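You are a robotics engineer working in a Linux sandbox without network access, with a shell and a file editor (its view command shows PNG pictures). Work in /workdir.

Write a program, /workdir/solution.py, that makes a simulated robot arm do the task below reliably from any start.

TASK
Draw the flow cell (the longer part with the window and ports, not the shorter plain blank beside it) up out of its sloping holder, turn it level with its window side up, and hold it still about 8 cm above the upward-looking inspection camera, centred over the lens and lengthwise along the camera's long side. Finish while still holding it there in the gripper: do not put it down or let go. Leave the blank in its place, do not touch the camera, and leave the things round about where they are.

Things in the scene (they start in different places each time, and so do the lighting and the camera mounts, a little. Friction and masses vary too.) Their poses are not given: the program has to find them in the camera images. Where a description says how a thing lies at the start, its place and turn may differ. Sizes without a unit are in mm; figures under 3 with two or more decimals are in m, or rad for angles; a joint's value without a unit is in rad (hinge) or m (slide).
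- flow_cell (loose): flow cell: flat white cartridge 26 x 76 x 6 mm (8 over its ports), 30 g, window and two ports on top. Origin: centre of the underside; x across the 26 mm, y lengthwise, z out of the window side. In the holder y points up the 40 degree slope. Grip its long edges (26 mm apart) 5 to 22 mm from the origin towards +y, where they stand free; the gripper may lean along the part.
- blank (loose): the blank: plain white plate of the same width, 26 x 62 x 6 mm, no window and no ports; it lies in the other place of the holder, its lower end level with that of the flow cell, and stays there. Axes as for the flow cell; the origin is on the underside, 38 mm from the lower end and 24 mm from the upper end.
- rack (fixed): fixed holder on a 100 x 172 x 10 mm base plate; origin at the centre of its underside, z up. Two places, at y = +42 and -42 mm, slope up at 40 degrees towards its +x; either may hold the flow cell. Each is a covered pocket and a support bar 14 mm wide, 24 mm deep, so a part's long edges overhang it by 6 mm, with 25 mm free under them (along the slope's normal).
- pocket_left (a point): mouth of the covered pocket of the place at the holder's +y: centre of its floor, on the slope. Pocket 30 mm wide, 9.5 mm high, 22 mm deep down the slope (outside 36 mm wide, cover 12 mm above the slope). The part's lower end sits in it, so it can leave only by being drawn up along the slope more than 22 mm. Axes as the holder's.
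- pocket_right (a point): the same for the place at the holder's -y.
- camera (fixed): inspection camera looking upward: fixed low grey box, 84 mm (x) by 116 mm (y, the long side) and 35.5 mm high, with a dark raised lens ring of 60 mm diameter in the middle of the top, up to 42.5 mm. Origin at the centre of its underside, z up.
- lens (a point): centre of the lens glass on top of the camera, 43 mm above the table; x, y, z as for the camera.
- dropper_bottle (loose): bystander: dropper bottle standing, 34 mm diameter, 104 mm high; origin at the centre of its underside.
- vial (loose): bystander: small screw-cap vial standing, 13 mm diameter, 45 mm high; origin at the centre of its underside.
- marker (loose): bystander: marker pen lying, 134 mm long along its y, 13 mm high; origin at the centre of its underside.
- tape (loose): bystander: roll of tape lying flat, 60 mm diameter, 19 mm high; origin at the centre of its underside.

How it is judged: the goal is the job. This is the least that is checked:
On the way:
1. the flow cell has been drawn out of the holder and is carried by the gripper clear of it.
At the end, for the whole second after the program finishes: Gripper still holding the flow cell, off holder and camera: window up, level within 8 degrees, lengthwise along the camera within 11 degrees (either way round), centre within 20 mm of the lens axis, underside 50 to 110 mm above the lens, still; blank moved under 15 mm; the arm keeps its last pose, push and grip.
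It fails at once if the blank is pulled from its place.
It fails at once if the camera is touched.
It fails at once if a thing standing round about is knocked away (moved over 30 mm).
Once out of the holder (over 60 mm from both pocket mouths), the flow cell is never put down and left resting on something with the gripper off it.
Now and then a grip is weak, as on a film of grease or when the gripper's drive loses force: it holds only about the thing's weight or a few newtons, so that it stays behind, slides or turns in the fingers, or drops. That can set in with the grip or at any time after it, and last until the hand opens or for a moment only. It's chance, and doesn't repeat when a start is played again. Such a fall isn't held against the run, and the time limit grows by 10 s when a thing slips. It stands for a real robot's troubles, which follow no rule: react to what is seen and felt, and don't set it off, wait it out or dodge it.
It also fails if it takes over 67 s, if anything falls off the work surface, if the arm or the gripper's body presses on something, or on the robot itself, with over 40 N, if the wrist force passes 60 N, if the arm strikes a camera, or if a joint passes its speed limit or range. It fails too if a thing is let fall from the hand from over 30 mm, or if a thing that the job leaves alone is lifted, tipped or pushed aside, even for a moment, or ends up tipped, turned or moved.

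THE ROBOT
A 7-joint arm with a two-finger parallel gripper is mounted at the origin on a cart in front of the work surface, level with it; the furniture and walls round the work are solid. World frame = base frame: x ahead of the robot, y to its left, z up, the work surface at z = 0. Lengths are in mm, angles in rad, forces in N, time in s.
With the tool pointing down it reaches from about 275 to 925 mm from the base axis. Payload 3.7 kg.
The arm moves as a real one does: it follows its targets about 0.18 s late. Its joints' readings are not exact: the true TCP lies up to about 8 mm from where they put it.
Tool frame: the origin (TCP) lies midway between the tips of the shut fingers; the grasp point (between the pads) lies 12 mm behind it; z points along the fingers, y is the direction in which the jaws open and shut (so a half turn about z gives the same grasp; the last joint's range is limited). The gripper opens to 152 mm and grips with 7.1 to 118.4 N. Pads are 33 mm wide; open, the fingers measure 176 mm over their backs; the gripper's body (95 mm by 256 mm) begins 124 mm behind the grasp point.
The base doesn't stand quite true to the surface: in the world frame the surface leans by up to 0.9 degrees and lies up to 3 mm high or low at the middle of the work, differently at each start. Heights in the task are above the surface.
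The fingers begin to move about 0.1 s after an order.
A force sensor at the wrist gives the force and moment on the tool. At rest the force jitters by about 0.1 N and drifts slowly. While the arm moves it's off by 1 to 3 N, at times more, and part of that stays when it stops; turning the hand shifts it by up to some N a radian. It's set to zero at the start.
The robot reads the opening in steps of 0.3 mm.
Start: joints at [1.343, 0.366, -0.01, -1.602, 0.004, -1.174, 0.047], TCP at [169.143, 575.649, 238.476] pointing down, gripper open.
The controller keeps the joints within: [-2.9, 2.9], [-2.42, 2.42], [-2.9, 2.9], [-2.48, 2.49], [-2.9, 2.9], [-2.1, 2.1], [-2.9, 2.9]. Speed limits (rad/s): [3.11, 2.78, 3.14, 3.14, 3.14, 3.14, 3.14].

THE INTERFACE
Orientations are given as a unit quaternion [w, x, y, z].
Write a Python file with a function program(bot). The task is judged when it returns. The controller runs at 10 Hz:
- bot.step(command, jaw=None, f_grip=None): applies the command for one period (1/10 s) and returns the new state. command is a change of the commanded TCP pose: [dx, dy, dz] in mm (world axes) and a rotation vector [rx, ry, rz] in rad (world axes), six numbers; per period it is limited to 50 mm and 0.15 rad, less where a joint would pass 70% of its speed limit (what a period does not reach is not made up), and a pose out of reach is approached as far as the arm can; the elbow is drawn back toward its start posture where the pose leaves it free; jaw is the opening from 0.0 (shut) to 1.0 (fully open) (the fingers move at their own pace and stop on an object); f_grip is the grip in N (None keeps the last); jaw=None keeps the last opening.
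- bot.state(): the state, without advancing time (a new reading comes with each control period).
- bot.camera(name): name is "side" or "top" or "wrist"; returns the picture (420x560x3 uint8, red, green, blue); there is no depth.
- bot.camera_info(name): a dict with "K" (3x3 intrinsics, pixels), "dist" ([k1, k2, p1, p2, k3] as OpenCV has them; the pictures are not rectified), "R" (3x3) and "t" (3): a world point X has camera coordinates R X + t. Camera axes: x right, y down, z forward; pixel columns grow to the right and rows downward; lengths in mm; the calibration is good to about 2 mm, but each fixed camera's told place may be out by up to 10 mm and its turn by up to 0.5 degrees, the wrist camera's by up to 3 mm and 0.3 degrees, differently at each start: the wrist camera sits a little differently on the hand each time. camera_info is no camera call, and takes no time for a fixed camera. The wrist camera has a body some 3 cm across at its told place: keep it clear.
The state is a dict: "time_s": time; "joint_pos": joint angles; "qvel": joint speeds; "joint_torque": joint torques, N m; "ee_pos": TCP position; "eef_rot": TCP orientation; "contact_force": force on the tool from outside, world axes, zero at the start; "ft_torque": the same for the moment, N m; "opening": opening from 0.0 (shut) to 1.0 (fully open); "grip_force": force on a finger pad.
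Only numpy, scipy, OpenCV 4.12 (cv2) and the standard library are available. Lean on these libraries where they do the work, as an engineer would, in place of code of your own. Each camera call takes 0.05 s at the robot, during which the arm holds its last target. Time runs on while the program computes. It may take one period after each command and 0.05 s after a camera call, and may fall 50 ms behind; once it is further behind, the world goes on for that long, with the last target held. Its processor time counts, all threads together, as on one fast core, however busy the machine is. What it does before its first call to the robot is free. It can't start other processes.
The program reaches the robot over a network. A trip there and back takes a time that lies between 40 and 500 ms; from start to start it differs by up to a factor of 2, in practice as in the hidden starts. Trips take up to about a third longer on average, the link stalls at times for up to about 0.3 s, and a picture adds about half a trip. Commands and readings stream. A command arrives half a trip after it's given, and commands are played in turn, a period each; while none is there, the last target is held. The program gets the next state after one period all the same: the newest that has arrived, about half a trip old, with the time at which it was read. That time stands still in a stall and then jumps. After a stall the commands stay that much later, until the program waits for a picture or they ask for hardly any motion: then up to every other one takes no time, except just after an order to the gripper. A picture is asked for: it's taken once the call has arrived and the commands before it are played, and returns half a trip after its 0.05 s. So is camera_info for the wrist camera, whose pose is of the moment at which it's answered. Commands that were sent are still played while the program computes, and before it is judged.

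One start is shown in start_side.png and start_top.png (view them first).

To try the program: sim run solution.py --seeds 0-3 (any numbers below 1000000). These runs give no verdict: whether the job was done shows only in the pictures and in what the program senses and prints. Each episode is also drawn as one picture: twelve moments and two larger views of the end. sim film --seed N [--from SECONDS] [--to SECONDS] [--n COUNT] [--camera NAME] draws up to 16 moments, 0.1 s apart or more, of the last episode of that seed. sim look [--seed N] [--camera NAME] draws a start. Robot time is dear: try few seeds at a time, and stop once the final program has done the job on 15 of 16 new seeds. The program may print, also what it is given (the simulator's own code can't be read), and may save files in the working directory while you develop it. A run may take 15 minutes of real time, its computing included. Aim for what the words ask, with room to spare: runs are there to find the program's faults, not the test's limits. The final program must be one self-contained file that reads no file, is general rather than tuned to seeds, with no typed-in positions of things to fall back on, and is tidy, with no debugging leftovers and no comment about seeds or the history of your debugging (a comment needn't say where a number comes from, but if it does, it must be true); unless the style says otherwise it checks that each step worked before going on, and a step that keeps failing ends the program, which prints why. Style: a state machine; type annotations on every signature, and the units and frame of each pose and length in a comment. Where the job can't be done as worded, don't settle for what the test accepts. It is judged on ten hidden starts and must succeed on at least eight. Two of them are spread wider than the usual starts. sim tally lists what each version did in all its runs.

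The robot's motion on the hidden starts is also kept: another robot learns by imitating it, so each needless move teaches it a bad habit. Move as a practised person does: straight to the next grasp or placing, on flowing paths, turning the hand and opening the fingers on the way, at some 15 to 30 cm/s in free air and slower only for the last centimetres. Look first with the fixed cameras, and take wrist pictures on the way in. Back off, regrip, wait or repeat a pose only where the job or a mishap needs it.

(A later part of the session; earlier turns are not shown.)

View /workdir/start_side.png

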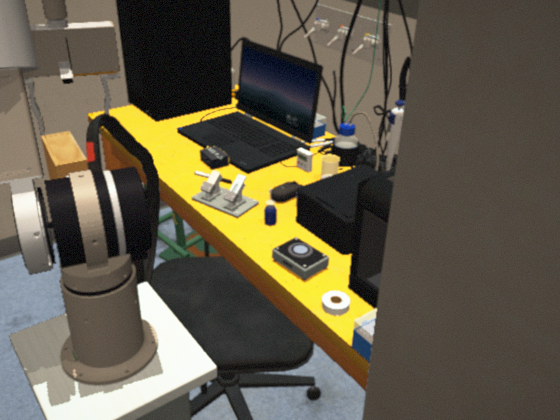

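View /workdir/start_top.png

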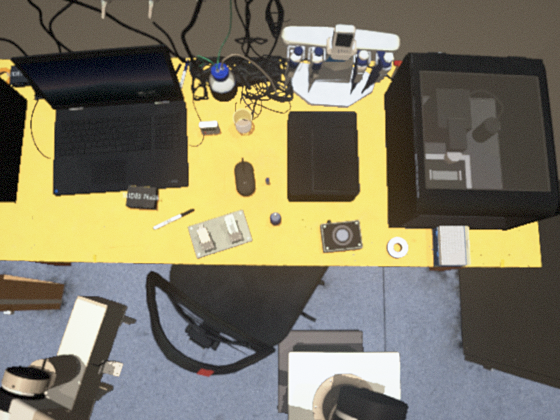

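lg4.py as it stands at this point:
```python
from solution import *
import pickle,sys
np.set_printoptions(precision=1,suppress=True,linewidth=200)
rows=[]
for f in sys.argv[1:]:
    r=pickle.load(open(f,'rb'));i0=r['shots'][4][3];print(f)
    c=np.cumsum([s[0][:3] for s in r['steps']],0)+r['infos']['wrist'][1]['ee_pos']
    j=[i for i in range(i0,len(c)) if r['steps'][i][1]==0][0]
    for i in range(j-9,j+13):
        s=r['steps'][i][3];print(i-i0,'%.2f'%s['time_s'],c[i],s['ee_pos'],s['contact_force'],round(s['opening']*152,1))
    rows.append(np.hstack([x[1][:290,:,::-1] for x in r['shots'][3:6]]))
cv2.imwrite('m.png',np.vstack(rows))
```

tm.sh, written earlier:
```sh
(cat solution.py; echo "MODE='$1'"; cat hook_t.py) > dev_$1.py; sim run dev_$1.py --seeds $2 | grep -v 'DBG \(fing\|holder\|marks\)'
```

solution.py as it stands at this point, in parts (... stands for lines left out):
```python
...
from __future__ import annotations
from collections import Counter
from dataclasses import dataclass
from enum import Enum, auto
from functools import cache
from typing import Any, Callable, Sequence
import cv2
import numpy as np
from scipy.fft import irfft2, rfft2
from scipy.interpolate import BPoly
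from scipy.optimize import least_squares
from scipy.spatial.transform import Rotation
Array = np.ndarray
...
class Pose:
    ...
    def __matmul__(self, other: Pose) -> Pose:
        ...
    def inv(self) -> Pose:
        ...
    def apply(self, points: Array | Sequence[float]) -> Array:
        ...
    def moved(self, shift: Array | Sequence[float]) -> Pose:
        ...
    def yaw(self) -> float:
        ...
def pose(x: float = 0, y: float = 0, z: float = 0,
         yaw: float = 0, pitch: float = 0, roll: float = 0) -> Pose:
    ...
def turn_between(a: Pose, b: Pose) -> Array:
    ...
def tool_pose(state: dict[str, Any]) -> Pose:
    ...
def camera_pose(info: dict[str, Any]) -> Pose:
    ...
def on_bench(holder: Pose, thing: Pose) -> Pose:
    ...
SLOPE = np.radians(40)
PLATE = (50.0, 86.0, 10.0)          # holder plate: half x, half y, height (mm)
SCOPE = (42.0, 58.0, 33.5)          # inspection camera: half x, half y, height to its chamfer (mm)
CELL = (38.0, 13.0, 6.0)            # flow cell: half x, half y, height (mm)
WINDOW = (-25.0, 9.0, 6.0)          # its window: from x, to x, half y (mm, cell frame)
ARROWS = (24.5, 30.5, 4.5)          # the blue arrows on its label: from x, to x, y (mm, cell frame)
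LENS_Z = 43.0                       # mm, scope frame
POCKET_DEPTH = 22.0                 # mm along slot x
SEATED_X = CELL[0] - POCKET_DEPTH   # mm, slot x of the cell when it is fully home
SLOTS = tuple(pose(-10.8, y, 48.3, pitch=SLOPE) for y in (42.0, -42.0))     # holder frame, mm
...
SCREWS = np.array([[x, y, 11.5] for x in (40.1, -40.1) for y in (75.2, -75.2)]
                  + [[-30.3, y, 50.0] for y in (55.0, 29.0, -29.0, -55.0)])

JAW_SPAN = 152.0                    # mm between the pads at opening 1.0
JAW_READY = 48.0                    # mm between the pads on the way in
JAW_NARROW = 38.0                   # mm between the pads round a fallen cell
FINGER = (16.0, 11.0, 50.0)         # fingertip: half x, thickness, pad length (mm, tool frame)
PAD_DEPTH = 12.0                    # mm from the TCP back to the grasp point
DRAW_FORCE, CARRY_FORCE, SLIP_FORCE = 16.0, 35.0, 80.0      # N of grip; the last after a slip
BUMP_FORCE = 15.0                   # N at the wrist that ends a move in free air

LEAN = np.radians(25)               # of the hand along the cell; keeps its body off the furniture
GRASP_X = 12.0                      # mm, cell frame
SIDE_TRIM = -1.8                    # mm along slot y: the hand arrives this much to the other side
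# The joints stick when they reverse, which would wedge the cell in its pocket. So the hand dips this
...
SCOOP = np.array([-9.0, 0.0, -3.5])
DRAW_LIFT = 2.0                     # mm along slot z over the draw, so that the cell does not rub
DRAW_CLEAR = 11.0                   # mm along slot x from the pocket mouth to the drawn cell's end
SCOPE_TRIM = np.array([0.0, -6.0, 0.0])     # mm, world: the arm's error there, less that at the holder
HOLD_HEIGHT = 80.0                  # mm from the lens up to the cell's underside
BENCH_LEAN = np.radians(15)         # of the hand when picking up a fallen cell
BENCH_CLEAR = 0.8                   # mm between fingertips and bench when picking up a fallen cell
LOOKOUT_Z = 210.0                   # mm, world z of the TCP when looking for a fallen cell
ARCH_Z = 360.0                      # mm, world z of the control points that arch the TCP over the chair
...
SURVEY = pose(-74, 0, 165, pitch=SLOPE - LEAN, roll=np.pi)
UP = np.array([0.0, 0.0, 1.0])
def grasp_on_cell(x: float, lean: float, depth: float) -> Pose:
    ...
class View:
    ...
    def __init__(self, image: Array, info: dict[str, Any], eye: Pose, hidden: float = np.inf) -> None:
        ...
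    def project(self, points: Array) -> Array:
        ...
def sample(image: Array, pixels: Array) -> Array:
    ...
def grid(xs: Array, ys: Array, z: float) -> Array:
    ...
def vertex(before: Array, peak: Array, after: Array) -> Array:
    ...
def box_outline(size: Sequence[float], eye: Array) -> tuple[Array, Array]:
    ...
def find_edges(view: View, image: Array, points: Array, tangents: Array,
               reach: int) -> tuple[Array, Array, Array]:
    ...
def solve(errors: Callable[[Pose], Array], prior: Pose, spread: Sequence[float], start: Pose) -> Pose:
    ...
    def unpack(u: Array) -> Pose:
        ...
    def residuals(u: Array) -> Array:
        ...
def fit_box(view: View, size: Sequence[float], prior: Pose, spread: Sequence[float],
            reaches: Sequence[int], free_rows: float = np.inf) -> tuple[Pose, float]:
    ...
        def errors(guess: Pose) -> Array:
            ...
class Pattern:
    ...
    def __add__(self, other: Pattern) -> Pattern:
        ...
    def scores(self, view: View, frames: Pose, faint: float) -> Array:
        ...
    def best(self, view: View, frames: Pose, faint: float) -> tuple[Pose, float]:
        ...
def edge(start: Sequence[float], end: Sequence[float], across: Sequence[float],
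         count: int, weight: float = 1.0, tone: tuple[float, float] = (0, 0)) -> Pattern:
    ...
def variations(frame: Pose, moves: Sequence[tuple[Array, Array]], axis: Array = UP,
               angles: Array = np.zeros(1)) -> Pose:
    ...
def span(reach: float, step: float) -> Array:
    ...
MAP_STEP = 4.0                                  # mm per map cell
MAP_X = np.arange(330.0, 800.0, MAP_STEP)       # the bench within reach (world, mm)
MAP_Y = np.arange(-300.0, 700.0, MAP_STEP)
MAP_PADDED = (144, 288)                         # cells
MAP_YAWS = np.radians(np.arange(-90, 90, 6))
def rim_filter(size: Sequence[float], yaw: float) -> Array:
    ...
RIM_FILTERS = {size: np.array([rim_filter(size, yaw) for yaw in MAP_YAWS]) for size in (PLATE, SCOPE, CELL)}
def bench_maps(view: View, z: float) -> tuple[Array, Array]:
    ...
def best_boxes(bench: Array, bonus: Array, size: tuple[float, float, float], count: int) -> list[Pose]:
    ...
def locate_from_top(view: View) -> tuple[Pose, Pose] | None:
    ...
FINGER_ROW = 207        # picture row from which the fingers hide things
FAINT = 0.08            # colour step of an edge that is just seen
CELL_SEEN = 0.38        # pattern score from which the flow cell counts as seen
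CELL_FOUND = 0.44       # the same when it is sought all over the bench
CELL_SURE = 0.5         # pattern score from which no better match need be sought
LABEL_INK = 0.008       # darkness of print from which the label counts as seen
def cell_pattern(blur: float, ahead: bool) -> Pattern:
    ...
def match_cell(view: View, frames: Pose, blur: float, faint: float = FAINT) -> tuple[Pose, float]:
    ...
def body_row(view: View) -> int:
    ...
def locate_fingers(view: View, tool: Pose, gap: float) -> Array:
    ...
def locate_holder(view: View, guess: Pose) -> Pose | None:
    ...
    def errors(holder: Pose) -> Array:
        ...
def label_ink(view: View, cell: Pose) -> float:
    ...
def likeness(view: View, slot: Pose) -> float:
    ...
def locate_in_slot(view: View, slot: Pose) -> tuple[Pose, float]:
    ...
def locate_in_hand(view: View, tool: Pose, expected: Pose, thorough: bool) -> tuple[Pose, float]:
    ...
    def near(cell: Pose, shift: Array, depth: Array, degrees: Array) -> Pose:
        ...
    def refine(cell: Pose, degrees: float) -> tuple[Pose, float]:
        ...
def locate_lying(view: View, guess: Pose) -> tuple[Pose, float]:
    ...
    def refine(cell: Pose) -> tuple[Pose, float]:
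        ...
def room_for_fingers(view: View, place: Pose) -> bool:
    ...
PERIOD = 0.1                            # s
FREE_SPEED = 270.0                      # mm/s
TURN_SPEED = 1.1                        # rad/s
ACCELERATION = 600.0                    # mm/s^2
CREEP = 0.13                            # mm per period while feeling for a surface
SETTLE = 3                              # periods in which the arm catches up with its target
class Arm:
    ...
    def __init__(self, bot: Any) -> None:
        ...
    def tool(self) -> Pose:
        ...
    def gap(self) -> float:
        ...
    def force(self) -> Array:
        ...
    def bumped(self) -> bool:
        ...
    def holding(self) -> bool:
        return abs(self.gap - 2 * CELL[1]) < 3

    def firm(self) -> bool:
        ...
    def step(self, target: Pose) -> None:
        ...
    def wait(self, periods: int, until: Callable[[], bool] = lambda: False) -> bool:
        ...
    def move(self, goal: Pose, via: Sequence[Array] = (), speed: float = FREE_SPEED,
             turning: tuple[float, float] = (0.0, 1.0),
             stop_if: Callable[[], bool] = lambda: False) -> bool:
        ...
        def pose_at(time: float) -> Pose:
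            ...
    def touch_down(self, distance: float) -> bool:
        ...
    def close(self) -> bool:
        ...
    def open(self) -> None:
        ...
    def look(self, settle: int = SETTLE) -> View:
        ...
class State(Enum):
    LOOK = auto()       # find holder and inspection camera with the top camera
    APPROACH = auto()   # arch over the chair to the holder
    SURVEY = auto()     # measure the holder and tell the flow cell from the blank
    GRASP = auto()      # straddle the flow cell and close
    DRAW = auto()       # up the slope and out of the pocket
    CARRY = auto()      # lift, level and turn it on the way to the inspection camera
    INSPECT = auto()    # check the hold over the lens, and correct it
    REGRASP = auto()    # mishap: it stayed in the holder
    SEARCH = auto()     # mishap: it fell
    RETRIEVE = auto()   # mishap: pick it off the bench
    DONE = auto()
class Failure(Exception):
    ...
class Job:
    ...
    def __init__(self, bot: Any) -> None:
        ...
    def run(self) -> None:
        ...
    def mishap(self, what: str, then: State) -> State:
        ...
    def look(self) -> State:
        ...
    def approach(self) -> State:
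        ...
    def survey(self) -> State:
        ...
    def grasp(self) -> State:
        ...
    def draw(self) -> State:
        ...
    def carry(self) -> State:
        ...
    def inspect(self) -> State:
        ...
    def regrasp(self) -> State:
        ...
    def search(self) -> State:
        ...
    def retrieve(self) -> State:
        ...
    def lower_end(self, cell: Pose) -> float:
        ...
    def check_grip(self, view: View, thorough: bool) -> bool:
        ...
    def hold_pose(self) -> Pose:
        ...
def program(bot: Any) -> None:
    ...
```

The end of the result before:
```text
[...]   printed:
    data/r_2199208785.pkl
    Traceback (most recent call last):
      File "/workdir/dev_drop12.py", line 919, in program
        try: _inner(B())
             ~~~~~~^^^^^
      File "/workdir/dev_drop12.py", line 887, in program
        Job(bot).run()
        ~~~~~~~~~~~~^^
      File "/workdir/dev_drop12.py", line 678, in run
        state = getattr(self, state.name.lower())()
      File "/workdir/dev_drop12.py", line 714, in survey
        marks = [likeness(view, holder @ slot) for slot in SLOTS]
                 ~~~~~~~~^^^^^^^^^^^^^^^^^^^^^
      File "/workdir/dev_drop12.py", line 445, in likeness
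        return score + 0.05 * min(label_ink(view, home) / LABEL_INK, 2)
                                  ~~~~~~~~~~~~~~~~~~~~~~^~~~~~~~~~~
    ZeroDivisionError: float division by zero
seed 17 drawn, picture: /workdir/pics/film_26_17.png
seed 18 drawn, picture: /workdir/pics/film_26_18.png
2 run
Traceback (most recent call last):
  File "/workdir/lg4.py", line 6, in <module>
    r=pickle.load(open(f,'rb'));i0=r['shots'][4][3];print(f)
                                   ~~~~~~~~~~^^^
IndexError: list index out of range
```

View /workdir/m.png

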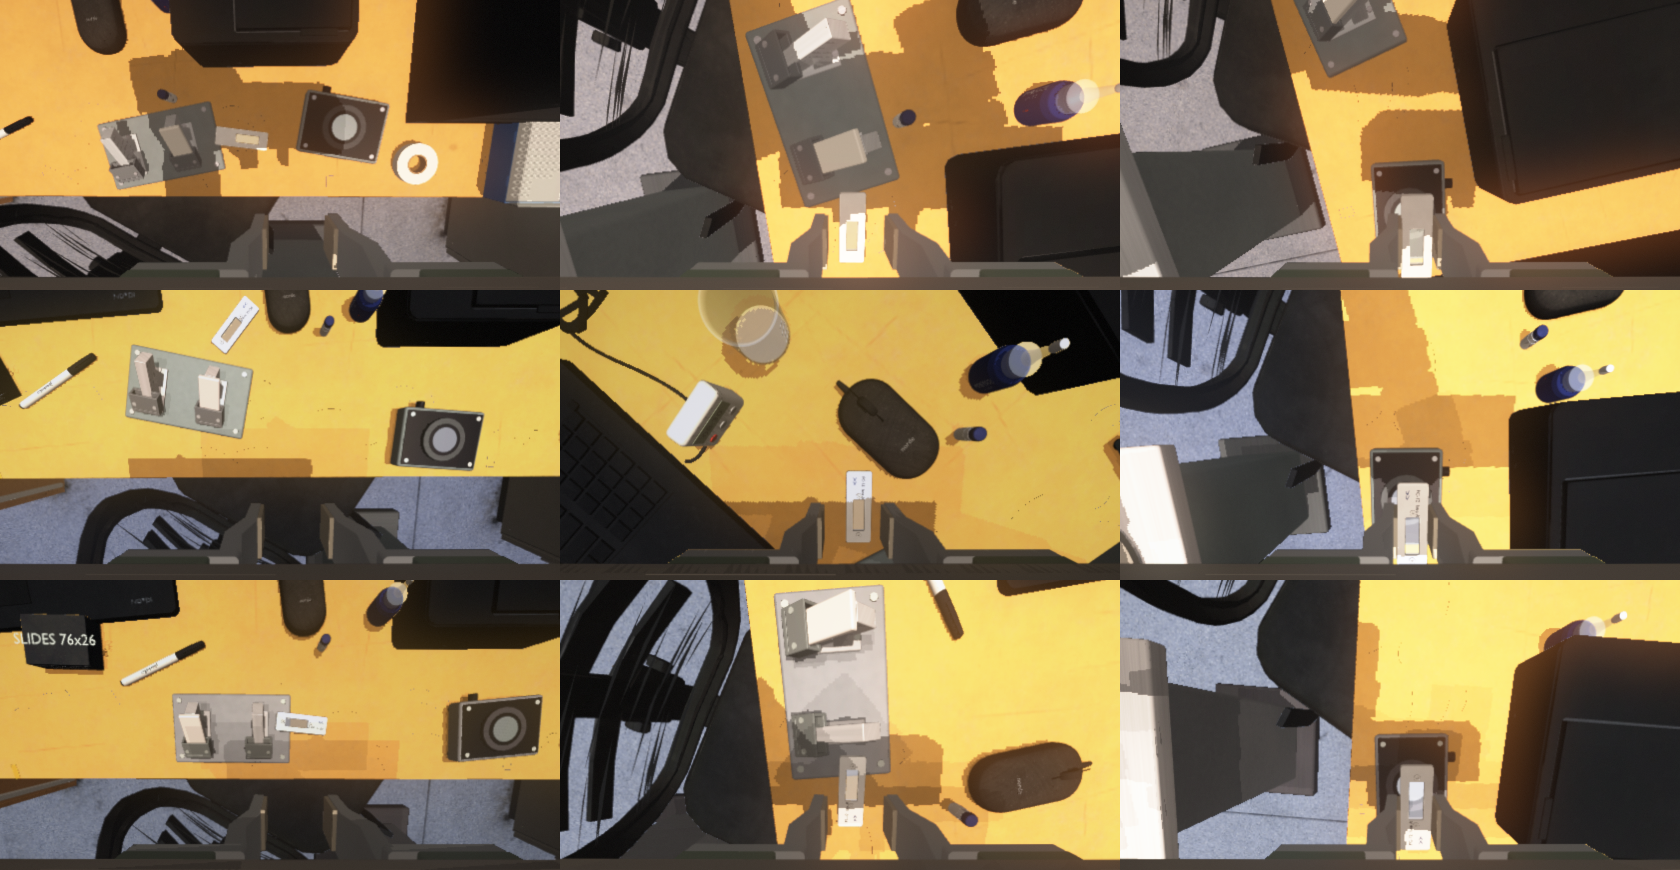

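```bash
cd /workdir; sed -i 's/;LABEL_INK=0//' tm.sh; cat >> hook_t.py <<'E'
if MODE == 'turn':
    LEAN = np.radians(45); _c = Job.carry
    def carry(self):
        self.grip = grasp_on_cell(4, np.radians(25), PAD_DEPTH); return _c(self)
    Job.carry = carry
E
sh tm.sh turn 17 | tee l4.txt; sh tm.sh drop3 16 | tee l3.txt; sh tm.sh drop11 15 | tee -a l3.txt; python3 lg4.py $(grep -o 'data/r_.*pkl' l3.txt) | awk 'NR%2'
```

```text
seed 17: ran (15.15 s, 0.29 s of it while the program computed)
  peaks (forces smoothed over 0.04 s; joint_speed as a share of its limit): {'wrist_N': 2.46, 'joint_speed': 0.25}
  printed:
    data/r_2199614551.pkl
    DBG hand [1.64 0.   0.14] 0.8333333333333337 0.6619988419595909
    DBG end 11.511623421792684
    DBG hand [-0.15  0.    1.45] -20.00000000000001 0.5227160540574797
    DBG scope [459.82  16.76   3.25] [ 2.37  1.63 -0.03] 0.8766870429425194 0.68
    12.6 s: the hold was out by 4 mm and 20 degrees
    DBG hand [-1.51 -0.   -0.37] 0.33333333333333376 0.5184715315774305
    DBG scope [461.3   14.41   3.14] [ 1.49 -2.35 -0.11] -0.7445596486857536 0.73
    Holding the flow cell within 3.0 mm and 0.7 degrees of its place, as measured.
seed 17 drawn, picture: /workdir/pics/film_27_17.png
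1 run
seed 16: ran (28.94 s, 0.48 s of it while the program computed)
  peaks (forces smoothed over 0.04 s; joint_speed as a share of its limit): {'wrist_N': 11.48, 'joint_speed': 0.35}
  printed:
    data/r_2199913992.pkl
    DBG hand [ 4.29 -0.    2.19] -0.33333333333333504 0.6345119139379467
    DBG end 11.286989827659184
    10.2 s: the flow cell fell on the way
    DBG lying [453.02 263.25   7.35] 0.0523598891297367 0.7716429738251612 0.32341777111188513 0.01874091662466526
    DBG lying [455.35 261.52   7.35] 0.04363324160111926 0.7676768840359229 0.019021300598978996
    DBG hand [-0.57 -0.    0.35] 0.3333333333333333 0.6032419873219751
    DBG scope [480.65  16.47   7.32] [ 1.47  2.52 -0.05] 1.3297546439621304 0.65
    Holding the flow cell within 4.5 mm and 1.2 degrees of its place, as measured.
seed 16 drawn, picture: /workdir/pics/film_28_16.png
1 run
seed 15: ran (28.81 s, 0.63 s of it while the program computed)
  peaks (forces smoothed over 0.04 s; joint_speed as a share of its limit): {'wrist_N': 7.96, 'joint_speed': 0.36}
  printed:
    data/r_2200440050.pkl
    DBG hand [5.28 0.   3.34] 0.6666666666666627 0.595663186897747
    DBG end 11.198901647909423
    10.4 s: the flow cell fell on the way
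    DBG lying [619.76 369.5    4.33] -0.9335977974218581 0.8043583719461764 0.40829960224093403 0.018168911337852478
    DBG lying [619.04 366.67   4.27] -0.9685054545638287 0.8008136395106844 0.01797478273510933
    DBG hand [ 1.14 -0.    0.7 ] -1.333333333333334 0.715725325527545
    DBG scope [460.23  76.09  -1.08] [-0.27  2.63 -0.01] 0.3333434075503825 0.65
    Holding the flow cell within 3.3 mm and 0.5 degrees of its place, as measured.
seed 15 drawn, picture: /workdir/pics/film_29_15.png
1 run
data/r_2199913992.pkl
67 22.17 [455.9 261.5  10. ] [455.7 261.8  11.5] [-0.6  0.3  0.4] 38.0
69 22.38 [455.9 261.5   9.8] [455.6 261.7  11.3] [-0.6  0.3  0.1] 38.0
71 22.56 [455.9 261.5   9.5] [456.  261.9  11. ] [-0.5  0.   0.1] 38.0
73 22.78 [455.9 261.5   9.2] [456.  261.9  10.8] [-0.1  0.5  2.3] 38.0
75 22.98 [455.9 261.5  11.6] [456.  261.9  10.7] [0.1 0.3 5. ] 38.0
77 23.16 [455.9 261.5  11.6] [456.  261.9  10.7] [0.1 0.9 8. ] 38.0
79 23.37 [455.9 261.5  11.6] [456.  261.9  10.6] [-1.2 -0.1 10.8] 38.0
81 23.58 [455.9 261.5  11.6] [456.4 261.2  10.6] [-0.8 -3.2 10.3] 24.9
83 23.76 [455.9 261.5  27. ] [456.4 261.1  10.6] [-1.3 -2.3 10.6] 24.9
85 23.98 [456.  260.9  64.7] [456.4 261.1  10.6] [-1.4 -2.  10.6] 24.9
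87 24.14 [456.6 254.5 112.6] [456.5 261.1  10.6] [-1.7 -1.7 10.6] 24.9
49 22.49 [618.7 367.    9.3] [619.  367.4  10.8] [-0.1 -0.1  0.4] 38.0
51 22.67 [618.7 367.    9. ] [618.9 367.4  10.5] [-0.3 -0.2  0.3] 38.0
53 22.90 [618.7 367.    8.8] [619.  367.4  10.2] [-0.2 -0.2  0.3] 38.0
55 23.07 [618.7 367.    8.5] [619.  367.4  10. ] [-0.5 -0.   1.1] 38.0
57 23.30 [618.7 367.   10.8] [619.  367.5   9.9] [-1.6 -0.   3.7] 38.0
59 23.48 [618.7 367.   10.8] [619.  367.5   9.8] [-2.1  0.   6.7] 38.0
61 23.70 [618.7 367.   10.8] [619.  367.5   9.8] [-2.4 -0.7  6.8] 38.0
63 23.90 [618.7 367.   10.8] [619.2 367.8  10.1] [0.2 0.5 0.7] 24.9
65 24.08 [618.7 367.   26.4] [618.9 367.7  10.1] [-0.2  0.2 -0.2] 24.9
67 24.28 [618.2 366.   65.2] [619.2 367.9  10.6] [-0.  -0.3 -0.1] 24.9
69 24.50 [612.5 355.4 115.1] [618.6 367.3  11.5] [ 0.4  0.4 -1.3] 24.9
```

```bash
cd /workdir; sed -i '/print("DBG/d; s/16.0, 35.0, 80.0/16.0, 35.0, 60.0/; s/return abs(self.gap - 2 \* CELL\[1\]) < 3/return -5 < self.gap - 2 * CELL[1] < 3     # the pads give a little/' solution.py; cat solution.py; awk 'length>120' solution.py
```

```text
"""Draw the flow cell out of its holder and hold it level over the inspection camera.

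Units: mm, rad, N, s.  Frames:
  world   robot base: x ahead, y left, z up.
  tool    origin at the TCP, z along the fingers, y along the jaws' travel.
  holder  centre of the plate's underside, z up, slopes rising towards +x.
  slot    centre of a pocket mouth's floor, x up the slope, z along its normal.
  cell    centre of the flow cell's underside, x lengthwise, z out of the window side.
  scope   the inspection camera: centre of its underside, y the long side, z up.
"""
from __future__ import annotations

from collections import Counter
from dataclasses import dataclass
from enum import Enum, auto
from functools import cache
from typing import Any, Callable, Sequence

import cv2
import numpy as np
from scipy.fft import irfft2, rfft2
from scipy.interpolate import BPoly
from scipy.optimize import least_squares
from scipy.spatial.transform import Rotation

Array = np.ndarray
cv2.setNumThreads(1)


# ---------------------------------------------------------------- geometry

@dataclass(frozen=True)
class Pose:
    """A frame in its parent frame: origin p (mm), axes the columns of R."""
    p: Array
    R: Array

    def __matmul__(self, other: Pose) -> Pose:
        return Pose(self.p + self.R @ other.p, self.R @ other.R)

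    def inv(self) -> Pose:
        return Pose(-self.R.T @ self.p, self.R.T)

    def apply(self, points: Array | Sequence[float]) -> Array:
        """Points (mm) from this frame into the parent frame."""
        return np.asarray(points, float) @ self.R.T + self.p

    def moved(self, shift: Array | Sequence[float]) -> Pose:
        """The same frame shifted by `shift` (mm, parent axes)."""
        return Pose(self.p + shift, self.R)

    @property
    def yaw(self) -> float:
        return float(np.arctan2(self.R[1, 0], self.R[0, 0]))


def pose(x: float = 0, y: float = 0, z: float = 0,
         yaw: float = 0, pitch: float = 0, roll: float = 0) -> Pose:
    """Origin in mm; turned by yaw about z, then pitch (raises +x), then roll about x (rad)."""
    turn = Rotation.from_euler("ZYX", [yaw, -pitch, roll])
    return Pose(np.array([x, y, z], float), turn.as_matrix())


def turn_between(a: Pose, b: Pose) -> Array:
    """Rotation vector (rad, parent axes) that turns a into b."""
    return Rotation.from_matrix(b.R @ a.R.T).as_rotvec()


def tool_pose(state: dict[str, Any]) -> Pose:
    """The TCP as the joints read it (world, mm)."""
    w, x, y, z = state["eef_rot"]
    return Pose(np.array(state["ee_pos"], float), Rotation.from_quat([x, y, z, w]).as_matrix())


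def camera_pose(info: dict[str, Any]) -> Pose:
    """A camera's told frame (world, mm)."""
    return Pose(np.asarray(info["t"]), np.asarray(info["R"])).inv()


def on_bench(holder: Pose, thing: Pose) -> Pose:
    """`thing` set flat on the plane that the holder stands on (all world, mm)."""
    local = holder.inv() @ thing
    return holder @ pose(*local.p[:2], 0, local.yaw)


# ---------------------------------------------------------------- things, hand and task

SLOPE = np.radians(40)
PLATE = (50.0, 86.0, 10.0)          # holder plate: half x, half y, height (mm)
SCOPE = (42.0, 58.0, 33.5)          # inspection camera: half x, half y, height to its chamfer (mm)
CELL = (38.0, 13.0, 6.0)            # flow cell: half x, half y, height (mm)
WINDOW = (-25.0, 9.0, 6.0)          # its window: from x, to x, half y (mm, cell frame)
ARROWS = (24.5, 30.5, 4.5)          # the blue arrows on its label: from x, to x, y (mm, cell frame)
LENS_Z = 43.0                       # mm, scope frame
POCKET_DEPTH = 22.0                 # mm along slot x
SEATED_X = CELL[0] - POCKET_DEPTH   # mm, slot x of the cell when it is fully home
SLOTS = tuple(pose(-10.8, y, 48.3, pitch=SLOPE) for y in (42.0, -42.0))     # holder frame, mm
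# Screw heads on the plate and on the pocket covers (holder frame, mm).
SCREWS = np.array([[x, y, 11.5] for x in (40.1, -40.1) for y in (75.2, -75.2)]
                  + [[-30.3, y, 50.0] for y in (55.0, 29.0, -29.0, -55.0)])

JAW_SPAN = 152.0                    # mm between the pads at opening 1.0
JAW_READY = 48.0                    # mm between the pads on the way in
JAW_NARROW = 38.0                   # mm between the pads round a fallen cell
FINGER = (16.0, 11.0, 50.0)         # fingertip: half x, thickness, pad length (mm, tool frame)
PAD_DEPTH = 12.0                    # mm from the TCP back to the grasp point
DRAW_FORCE, CARRY_FORCE, SLIP_FORCE = 16.0, 35.0, 60.0      # N of grip; the last after a slip
BUMP_FORCE = 15.0                   # N at the wrist that ends a move in free air

LEAN = np.radians(25)               # of the hand along the cell; keeps its body off the furniture
GRASP_X = 12.0                      # mm, cell frame
SIDE_TRIM = -1.8                    # mm along slot y: the hand arrives this much to the other side
# The joints stick when they reverse, which would wedge the cell in its pocket. So the hand dips this
# far (mm, slot frame) and scoops up to the grasp: all joints then already run the way of the draw.
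SCOOP = np.array([-9.0, 0.0, -3.5])
DRAW_LIFT = 2.0                     # mm along slot z over the draw, so that the cell does not rub
DRAW_CLEAR = 11.0                   # mm along slot x from the pocket mouth to the drawn cell's end
SCOPE_TRIM = np.array([0.0, -6.0, 0.0])     # mm, world: the arm's error there, less that at the holder
HOLD_HEIGHT = 80.0                  # mm from the lens up to the cell's underside
BENCH_LEAN = np.radians(15)         # of the hand when picking up a fallen cell
BENCH_CLEAR = 0.8                   # mm between fingertips and bench when picking up a fallen cell
LOOKOUT_Z = 210.0                   # mm, world z of the TCP when looking for a fallen cell
ARCH_Z = 360.0                      # mm, world z of the control points that arch the TCP over the chair
# TCP from which the wrist camera sees the whole holder ahead of the fingers (holder frame, mm).
SURVEY = pose(-74, 0, 165, pitch=SLOPE - LEAN, roll=np.pi)
UP = np.array([0.0, 0.0, 1.0])


def grasp_on_cell(x: float, lean: float, depth: float) -> Pose:
    """TCP (cell frame, mm) with its tips `depth` mm past the cell's mid-plane at `x` mm."""
    return pose(x, 0, CELL[2] / 2, pitch=-lean, roll=np.pi) @ pose(z=depth)


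# ---------------------------------------------------------------- pictures

class View:
    """A picture with its camera model: `eye` is the camera frame (world, mm), rows from `hidden` on are blocked."""

    def __init__(self, image: Array, info: dict[str, Any], eye: Pose, hidden: float = np.inf) -> None:
        self.hidden = hidden
        self.K, self.dist, self.eye = np.asarray(info["K"]), np.asarray(info["dist"]), eye
        red, green, blue = cv2.split(image.astype(np.float32))
        total = red + green + blue + 12
        self.yellow = (red - blue) / total      # high on the bench, in light or shadow
        self.light = np.log(total)
        self.colour = cv2.merge([self.light, 2.5 * self.yellow])

    def project(self, points: Array) -> Array:
        """Pixels of world points (mm), for arrays of any shape."""
        q = (points - self.eye.p) @ self.eye.R
        u = q[..., :2] / q[..., 2:]
        r2 = (u * u).sum(-1, keepdims=True)
        return u * (1 + self.dist[0] * r2 + self.dist[1] * r2 * r2) * np.diag(self.K)[:2] + self.K[:2, 2]


def sample(image: Array, pixels: Array) -> Array:
    """Bilinear samples at a 2-D array of pixels."""
    return cv2.remap(image, np.ascontiguousarray(pixels, np.float32), None, cv2.INTER_LINEAR,
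                     borderMode=cv2.BORDER_REPLICATE)


def grid(xs: Array, ys: Array, z: float) -> Array:
    """Points (mm) at height z: rows go with xs, columns with ys."""
    x, y = np.meshgrid(xs, ys, indexing="ij")
    return np.stack([x, y, np.full_like(x, z)], -1)


def vertex(before: Array, peak: Array, after: Array) -> Array:
    """Where the parabola through three samples peaks, in samples from the middle one."""
    return np.clip(0.5 * (before - after) / np.minimum(before - 2 * peak + after, -1e-9), -1, 1)


def box_outline(size: Sequence[float], eye: Array) -> tuple[Array, Array]:
    """Points and anticlockwise tangents on a box's silhouette seen from `eye` (box frame, mm)."""
    hx, hy, height = size
    corners = np.array([[hx, -hy], [hx, hy], [-hx, hy], [-hx, -hy]])
    points, tangents = [], []
    for a, b in zip(corners, np.roll(corners, -1, 0)):
        length = np.linalg.norm(b - a)
        t = (b - a) / length
        z = 0.0 if (eye[:2] - a) @ [t[1], -t[0]] > 0 else height
        for s in np.linspace(5, length - 5, int(length / 4)):
            points.append([*(a + s * t), z])
            tangents.append([*t, 0])
    return np.array(points), np.array(tangents)


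def find_edges(view: View, image: Array, points: Array, tangents: Array,
               reach: int) -> tuple[Array, Array, Array]:
    """Steepest outward rise within `reach` pixels of each outline point (world, mm).

    Returns its pixel, the outward normal in the picture and the size of the rise.
    """
    at = view.project(points)
    along = view.project(points + tangents) - at
    normal = along[:, ::-1] * [-1, 1] / np.linalg.norm(along, axis=1, keepdims=True)
    steps = np.arange(-reach - 1, reach + 1.1, 0.5)
    profile = sample(image, at[:, None] + steps[:, None] * normal[:, None])
    rise = profile[:, 3:] - profile[:, :-3]
    rows, best = np.arange(len(at)), rise[:, 1:-1].argmax(1) + 1
    peak = rise[rows, best]
    offset = steps[best] + 0.75 + 0.5 * vertex(rise[rows, best - 1], peak, rise[rows, best + 1])
    return at + offset[:, None] * normal, normal, peak


def solve(errors: Callable[[Pose], Array], prior: Pose, spread: Sequence[float], start: Pose) -> Pose:
    """Robust pose that minimises pixel `errors`.

    `spread` is the prior's uncertainty in its own frame: x, y, z (mm), turns about them (rad).
    """
    scale = np.asarray(spread, float)

    def unpack(u: Array) -> Pose:
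        return prior @ Pose(u[:3] * scale[:3], cv2.Rodrigues(u[3:] * scale[3:])[0])

    offset = prior.inv() @ start
    first = np.r_[offset.p, cv2.Rodrigues(offset.R)[0].ravel()] / scale

    def residuals(u: Array) -> Array:
        e = errors(unpack(u)) / 0.5
        return np.r_[e / (1 + e * e) ** 0.25, u]

    fit = least_squares(residuals, first, ftol=1e-3, xtol=1e-3)
    return unpack(fit.x)


def fit_box(view: View, size: Sequence[float], prior: Pose, spread: Sequence[float],
            reaches: Sequence[int], free_rows: float = np.inf) -> tuple[Pose, float]:
    """Pose (world, mm) of a grey box on the yellow bench, and the share of its outline that fits."""
    box, support = prior, 0.0
    for reach in reaches:
        points, tangents = box_outline(size, box.inv().apply(view.eye.p))
        edge, normal, rise = find_edges(view, view.yellow, box.apply(points), tangents @ box.R.T, reach)
        seen = (rise > 0.06) & (edge[:, 1] < free_rows)

        def errors(guess: Pose) -> Array:
            return ((view.project(guess.apply(points)) - edge) * normal).sum(1)[seen]

        box = solve(errors, prior, spread, box)
        support = float((abs(errors(box)) < 1.5).sum() / len(points))
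    return box, support


@dataclass(frozen=True)
class Pattern:
    """What a thing looks like: pairs of its points (mm) that should or should not differ in colour."""
    pairs: Array        # [pair, side, xyz]
    weights: Array      # per pair; negative where no edge belongs
    tones: Array        # per pair: which way (lighter, yellower) the second point differs; zeros for any way

    def __add__(self, other: Pattern) -> Pattern:
        return Pattern(np.r_[self.pairs, other.pairs], np.r_[self.weights, other.weights],
                       np.r_[self.tones, other.tones])

    def scores(self, view: View, frames: Pose, faint: float) -> Array:
        """The match (1 at best) in each of a stack of frames (world, mm); a colour step of `faint` counts half."""
        pixels = view.project(self.pairs.reshape(-1, 3) @ frames.R.transpose(0, 2, 1) + frames.p[:, None])
        colour = sample(view.colour, pixels)
        step = colour[:, 1::2] - colour[:, ::2]
        step = np.where(self.tones.any(1), np.maximum(np.einsum("npc,pc->np", step, self.tones), 0),
                        abs(step[..., 0]) + abs(step[..., 1]))
        contrast = np.where(pixels[:, ::2, 1] < view.hidden, step / (step + faint), 0.03 / (0.03 + faint))
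        return contrast @ self.weights / self.weights[self.weights > 0].sum()

    def best(self, view: View, frames: Pose, faint: float) -> tuple[Pose, float]:
        """The best matching frame of the stack (world, mm) and its score."""
        scores = np.concatenate([self.scores(view, Pose(frames.p[i:i + 500], frames.R[i:i + 500]), faint)
                                 for i in range(0, len(frames.p), 500)])
        best = int(scores.argmax())
        return Pose(frames.p[best], frames.R[best]), float(scores[best])


def edge(start: Sequence[float], end: Sequence[float], across: Sequence[float],
         count: int, weight: float = 1.0, tone: tuple[float, float] = (0, 0)) -> Pattern:
    """`count` pairs astride the line from `start` to `end`, `across` to either side (all mm)."""
    pairs = np.linspace(start, end, count)[:, None] + [across, np.negative(across)]
    return Pattern(pairs, np.full(count, weight / count), np.tile(np.float32(tone), (count, 1)))


def variations(frame: Pose, moves: Sequence[tuple[Array, Array]], axis: Array = UP,
               angles: Array = np.zeros(1)) -> Pose:
    """A stack of all the frames made from `frame` by one shift per move and one turn in place.

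    A move is a direction (parent axes) with its distances (mm); `axis` is in the parent's axes too.
    """
    origins = frame.p[None]
    for direction, distances in moves:
        origins = (origins[:, None] + np.outer(distances, direction)).reshape(-1, 3)
    turns = Rotation.from_rotvec(np.outer(angles, axis)).as_matrix() @ frame.R
    return Pose(np.repeat(origins, len(turns), 0), np.tile(turns, (len(origins), 1, 1)))


def span(reach: float, step: float) -> Array:
    """From -reach to reach."""
    return np.arange(-reach, reach + step / 2, step)


# ---------------------------------------------------------------- things on the bench

MAP_STEP = 4.0                                  # mm per map cell
MAP_X = np.arange(330.0, 800.0, MAP_STEP)       # the bench within reach (world, mm)
MAP_Y = np.arange(-300.0, 700.0, MAP_STEP)
MAP_PADDED = (144, 288)                         # cells
MAP_YAWS = np.radians(np.arange(-90, 90, 6))


def rim_filter(size: Sequence[float], yaw: float) -> Array:
    """Spectrum of a map filter: mean over a band round the box, less the mean inside it."""
    xs, ys = (np.fft.fftfreq(n) * n * MAP_STEP for n in MAP_PADDED)
    x, y, _ = np.moveaxis(pose(yaw=-yaw).apply(grid(xs, ys, 0)), -1, 0)
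    outside = np.maximum(abs(x) - size[0], abs(y) - size[1])
< truncated lines 312-577 >
...      The hand turns over the share `turning` of the curve; `speed` is in mm/s.
        Returns False if it braked because of `stop_if`.
        """
        start = self.target
        u = np.linspace(0, 1, 200)
        curve = BPoly(np.array([start.p, *via, goal.p])[:, None], [0, 1])
        phase = np.clip((u - turning[0]) / (turning[1] - turning[0]), 0, 1)
        turn, turned = turn_between(start, goal), phase * phase * (3 - 2 * phase)
        lengths = 1e-9 + np.hypot(np.linalg.norm(np.diff(curve(u), axis=0), axis=1),
                                  np.diff(turned) * np.linalg.norm(turn) * speed / TURN_SPEED)
        done = lengths.cumsum() - lengths / 2
        left = lengths.sum() - done
        pace = np.minimum(np.sqrt(2 * ACCELERATION * np.minimum(done, left)), np.minimum(speed, 35 + 5 * left))
        times = np.r_[0, (lengths / pace).cumsum()]
        tick = times[-1] / np.ceil(times[-1] / PERIOD)

        def pose_at(time: float) -> Pose:
            k = np.interp(time, times, u)
            return Pose(curve(k), Rotation.from_rotvec(turn * np.interp(k, u, turned)).as_matrix() @ start.R)

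        for time in np.arange(tick, times[-1] + tick / 2, tick):
            self.step(pose_at(time))
            if stop_if():
                self.step(pose_at(time + tick / 2))
                return False
        return True

    def touch_down(self, distance: float) -> bool:
        """Creep down at most `distance` mm; tells whether the fingers touched something."""
        self.wait(SETTLE + 2)
        unloaded = self.force[2]
        for _ in range(int(distance / CREEP)):
            self.step(self.target.moved(-CREEP * UP))
            if self.force[2] > unloaded + 2.5:
                return True
        return False

    def close(self) -> bool:
        """Shut the fingers; tells whether they press on something as wide as the flow cell."""
        self.jaw_order = 0.0
        self.wait(15, until=lambda: self.gap < 20 or self.firm())
        return self.firm()

    def open(self) -> None:
        self.jaw_order, self.grip_order = JAW_READY, DRAW_FORCE
        self.wait(15, until=lambda: self.gap > JAW_READY - 10)

    def look(self, settle: int = SETTLE) -> View:
        """A wrist picture, taken after `settle` periods."""
        self.wait(settle)
        image = self.bot.camera("wrist")
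        self.state = self.bot.state()
        astray = (np.linalg.norm(self.tool.p - self.target.p) > 7
                  or np.linalg.norm(turn_between(self.tool, self.target)) > 0.03)
        if astray and settle >= SETTLE and np.linalg.norm(self.force) < 6:
            self.target = self.tool     # the controller has cut a command short
        return View(image, self.optics, self.tool @ self.mount, self.body_row)


# ---------------------------------------------------------------- the job

class State(Enum):
    LOOK = auto()       # find holder and inspection camera with the top camera
    APPROACH = auto()   # arch over the chair to the holder
    SURVEY = auto()     # measure the holder and tell the flow cell from the blank
    GRASP = auto()      # straddle the flow cell and close
    DRAW = auto()       # up the slope and out of the pocket
    CARRY = auto()      # lift, level and turn it on the way to the inspection camera
    INSPECT = auto()    # check the hold over the lens, and correct it
    REGRASP = auto()    # mishap: it stayed in the holder
    SEARCH = auto()     # mishap: it fell
    RETRIEVE = auto()   # mishap: pick it off the bench
    DONE = auto()


class Failure(Exception):
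    """The job cannot go on."""


class Job:
    """The state machine: each state is a method that returns the next state."""

    arm: Arm
    holder: Pose        # world, mm
    scope: Pose         # world, mm
    slot: Pose          # the flow cell's slot (world, mm)
    cell: Pose          # the flow cell where it last lay (world, mm)
    grip: Pose          # the TCP (cell frame, mm)

    def __init__(self, bot: Any) -> None:
        self.bot = bot
        self.trouble = ""       # why the last step had to be repeated
        self.slipped = False
        self.steady = True      # the cell had not moved in the hand when last seen

    def run(self) -> None:
        state, visits = State.LOOK, Counter()
        while state is not State.DONE:
            visits[state] += 1
            if visits[state] > (10 if state is State.INSPECT else 4):
                raise Failure(f"{state.name} keeps failing: {self.trouble}")
            state = getattr(self, state.name.lower())()

    def mishap(self, what: str, then: State) -> State:
        self.trouble = what
        print(f"{self.bot.state()['time_s']:.1f} s: {what}")
        return then

    def look(self) -> State:
        info = self.bot.camera_info("top")
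        found = locate_from_top(View(self.bot.camera("top"), info, camera_pose(info)))
        if found is None:
            return self.mishap("holder or inspection camera not seen from above", State.LOOK)
        self.holder, self.scope = found
        self.arm = Arm(self.bot)
        return State.APPROACH

    def approach(self) -> State:
        arm = self.arm
        arm.jaw_order = JAW_READY
        via = [np.r_[point[:2], ARCH_Z] for point in (arm.target.p, self.holder.apply([-140, 0, 0]))]
        if not arm.move(self.holder @ SURVEY, via, stop_if=arm.bumped):
            raise Failure("the hand met something on the way to the holder")
        return State.SURVEY

    def survey(self) -> State:
        arm = self.arm
        view = arm.look()
        offset = locate_fingers(view, arm.tool, arm.gap)
        arm.mount = arm.mount.moved(-offset)
        view.eye = arm.tool @ arm.mount
        arm.body_row = body_row(view)
        holder = locate_holder(view, self.holder)
        if holder is None:
            return self.mishap("holder not recognised from the wrist", State.SURVEY)
        marks = [likeness(view, holder @ slot) for slot in SLOTS]
        if max(marks) < max(CELL_SEEN, min(marks) + 0.1):
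            return self.mishap("cannot tell the flow cell from the blank", State.SURVEY)
        self.scope = on_bench(holder, self.scope.moved(holder.p - self.holder.p + SCOPE_TRIM))
        self.holder, self.slot = holder, holder @ SLOTS[int(np.argmax(marks))]
        self.cell = self.slot @ pose(SEATED_X)
        return State.GRASP

    def grasp(self) -> State:
        arm = self.arm
        self.grip = grasp_on_cell(GRASP_X, LEAN, PAD_DEPTH)
        goal = self.cell @ pose(y=SIDE_TRIM) @ self.grip
        dip = goal.moved(self.slot.R @ SCOOP)
        above = max(0.0, -dip.inv().apply(arm.target.p)[2])
        via = [dip.apply([0, 0, -share * above]) for share in (0.7, 0.5)]
        if not arm.move(dip, via, speed=190, turning=(0.0, 0.6), stop_if=arm.bumped):
            arm.move(self.holder @ SURVEY, [arm.target.apply([0, 0, -70])])
            return self.mishap("the fingers met something on the way in", State.SURVEY)
        arm.wait(1)
        arm.move(goal, speed=40)
        if not arm.close():
            return self.mishap(f"no firm grip at an opening of {arm.gap:.0f} mm", State.REGRASP)
        return State.DRAW

    def draw(self) -> State:
        arm = self.arm
        pull = [DRAW_CLEAR - self.lower_end(self.cell), 0, DRAW_LIFT]
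        arm.move(arm.target.moved(self.slot.R @ pull), speed=80)
        seen = self.check_grip(arm.look(1), thorough=False)
        if not arm.holding():
            return self.mishap("the flow cell slid out of the fingers", State.REGRASP)
        cell = arm.tool @ self.grip.inv()
        if self.lower_end(cell) < 1:
            return self.mishap("the flow cell stayed in its pocket", State.REGRASP)
        in_line = np.linalg.norm(turn_between(self.slot, cell)) < np.radians(7)
        if in_line and not (seen and self.steady and arm.firm()):
            push = [-self.lower_end(cell) - 7, 0, -DRAW_LIFT]
            arm.move(arm.target.moved(self.slot.R @ push), speed=40, stop_if=arm.bumped)
            arm.wait(2)
            return self.mishap("the grip is unsure, so the flow cell goes back for a new one", State.REGRASP)
        return State.CARRY

    def carry(self) -> State:
        arm = self.arm
        arm.grip_order = SLIP_FORCE if self.slipped else CARRY_FORCE
        goal = self.hold_pose()
        lift = max(goal.p[2] + 45 - arm.target.p[2], 40)
        via = [arm.target.p + lift * UP, arm.target.p + lift * UP, goal.p + 55 * UP]
        if arm.move(goal, via, turning=(0.1, 0.95), stop_if=lambda: arm.bumped() or not arm.holding()):
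            return State.INSPECT
        if arm.holding():
            raise Failure("the hand met something while carrying the flow cell")
        return self.mishap("the flow cell fell on the way", State.SEARCH)

    def inspect(self) -> State:
        arm = self.arm
        view = arm.look()
        if not self.check_grip(view, thorough=True):
            if arm.firm():
                return self.mishap("the flow cell is not recognised in the fingers", State.INSPECT)
            return self.mishap("the flow cell fell", State.SEARCH)
        scope, support = fit_box(view, SCOPE, self.scope, (15, 15, .1, .001, .001, .1), (14, 5, 2), FINGER_ROW)
        if support > 0.3:
            self.scope = scope
        elif not self.slipped:
            return self.mishap("the inspection camera is not recognised from the wrist", State.INSPECT)
        goal = self.hold_pose()
        off = np.linalg.norm((arm.tool @ self.grip.inv()).p - (goal @ self.grip.inv()).p)
        askew = np.degrees(np.linalg.norm(turn_between(arm.tool, goal)))
        if off < 9 and askew < 3.5 and self.steady:
            print(f"Holding the flow cell within {off:.1f} mm and {askew:.1f} degrees of its place, as measured.")
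            return State.DONE
        if goal.R[2, 2] > -np.cos(np.radians(65)):
            raise Failure("the flow cell has turned too far in the fingers to be levelled")
        arm.move(goal, speed=120, stop_if=arm.bumped)
        return self.mishap(f"the hold was out by {off:.0f} mm and {askew:.0f} degrees", State.INSPECT)

    def regrasp(self) -> State:
        arm = self.arm
        arm.open()
        arm.move(self.slot @ pose(SEATED_X) @ grasp_on_cell(GRASP_X, LEAN, 0), speed=100)
        self.cell, score = locate_in_slot(arm.look(), self.slot)
        return State.GRASP if score > CELL_SEEN else self.mishap("the flow cell is not in its slot", State.SEARCH)

    def search(self) -> State:
        arm = self.arm
        if not arm.holding():
            arm.jaw_order = JAW_READY
        lookout = pose(min(self.holder.p[0], self.scope.p[0]) - 75, arm.tool.p[1], LOOKOUT_Z,
                       pitch=np.radians(8), roll=np.pi)
        if not arm.move(lookout, [np.r_[arm.target.p[:2], LOOKOUT_Z]], turning=(0.2, 1.0), stop_if=arm.bumped):
            raise Failure("the hand met something while looking for the flow cell")
        view = arm.look()
        bench, _ = bench_maps(view, self.holder.p[2] + CELL[2])
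        guesses = best_boxes(bench, np.zeros_like(bench), CELL, 10)
        in_slot = locate_in_slot(view, self.slot)
        self.cell, score = max([in_slot] + [locate_lying(view, on_bench(self.holder, guess)) for guess in guesses],
                               key=lambda found: found[1])
        if score < CELL_FOUND:
            raise Failure("the flow cell fell and is seen neither in its slot nor flat on the bench")
        arm.jaw_order, arm.grip_order = JAW_READY, DRAW_FORCE
        if self.cell is in_slot[0]:
            return State.GRASP
        free = [x for x in (0, -10, 10, -20, 20) if room_for_fingers(view, self.cell @ pose(x))]
        if not free:
            raise Failure("the flow cell fell too close to something to be picked up")
        # Of the two ways round, take the one nearer to the final hold.
        way = 0.0 if self.cell.R[:2, 0].sum() > 0 else np.pi
        corner = pose(z=BENCH_CLEAR, pitch=-BENCH_LEAN, roll=np.pi)
        self.grip = pose(free[0], yaw=way) @ pose(FINGER[0]) @ corner @ pose(-FINGER[0])
        return State.RETRIEVE

    def retrieve(self) -> State:
        arm = self.arm
        hover = self.cell @ self.grip @ pose(z=-55)
        if not arm.move(hover, [hover.p + 90 * UP], turning=(0.0, 0.7), stop_if=arm.bumped):
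            return self.mishap("the hand met something above the fallen flow cell", State.SEARCH)
        view = arm.look()
        cell, score = locate_lying(view, self.cell)
        if score < CELL_SEEN or cell.R[:, 0] @ self.cell.R[:, 0] < 0:
            return self.mishap("the fallen flow cell is not where it was seen", State.SEARCH)
        if label_ink(view, cell) < LABEL_INK:
            raise Failure("the flow cell fell window side down and cannot be turned over in the hand")
        arm.jaw_order = JAW_NARROW
        goal = cell @ self.grip
        if not (arm.move(goal.moved(5 * UP), speed=100, stop_if=arm.bumped) and arm.touch_down(10)):
            return self.mishap("the fingers did not find the bench beside the flow cell", State.SEARCH)
        arm.step(goal.moved((arm.tool.p[2] + BENCH_CLEAR - goal.p[2]) * UP))
        arm.grip_order = CARRY_FORCE
        if not arm.close():
            return self.mishap(f"no firm grip at an opening of {arm.gap:.0f} mm", State.SEARCH)
        return State.CARRY

    def lower_end(self, cell: Pose) -> float:
        """Slot x (mm) of the lower end of `cell` (world, mm): negative inside the pocket."""
        return float((self.slot.inv() @ cell).apply([-CELL[0], 0, 0])[0])

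    def check_grip(self, view: View, thorough: bool) -> bool:
        """Tell whether the flow cell is in the hand; if it has slipped, note where to and grip harder."""
        arm = self.arm
        if not arm.holding():
            return False
        expected = arm.tool @ self.grip.inv()
        cell, score = locate_in_hand(view, arm.tool, expected, thorough)
        if score < CELL_SEEN:
            return False
        # One picture tells a shift along the line of sight less well than one across it.
        sight = (expected.p - view.eye.p) / np.linalg.norm(expected.p - view.eye.p)
        shift = cell.p - expected.p
        self.steady = bool(np.linalg.norm(shift - 0.55 * (shift @ sight) * sight) < 7
                           and np.linalg.norm(turn_between(expected, cell)) < np.radians(4.5 if thorough else 7))
        if not self.steady:
            self.grip, self.slipped = cell.inv() @ arm.tool, True
            arm.grip_order = SLIP_FORCE
        return True

    def hold_pose(self) -> Pose:
        """TCP (world, mm) that holds the cell over the lens, the wrist camera to the robot's left."""
        lens = self.scope.apply([0, 0, LENS_Z])
        ways = [pose(*(lens + HOLD_HEIGHT * UP), self.scope.yaw + turn) @ self.grip
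                for turn in (np.pi / 2, -np.pi / 2)]
        return max(ways, key=lambda tool: tool.R[0, 1])


def program(bot: Any) -> None:
    try:
        Job(bot).run()
    except Failure as why:
        print(f"Stopped: {why}.")
```

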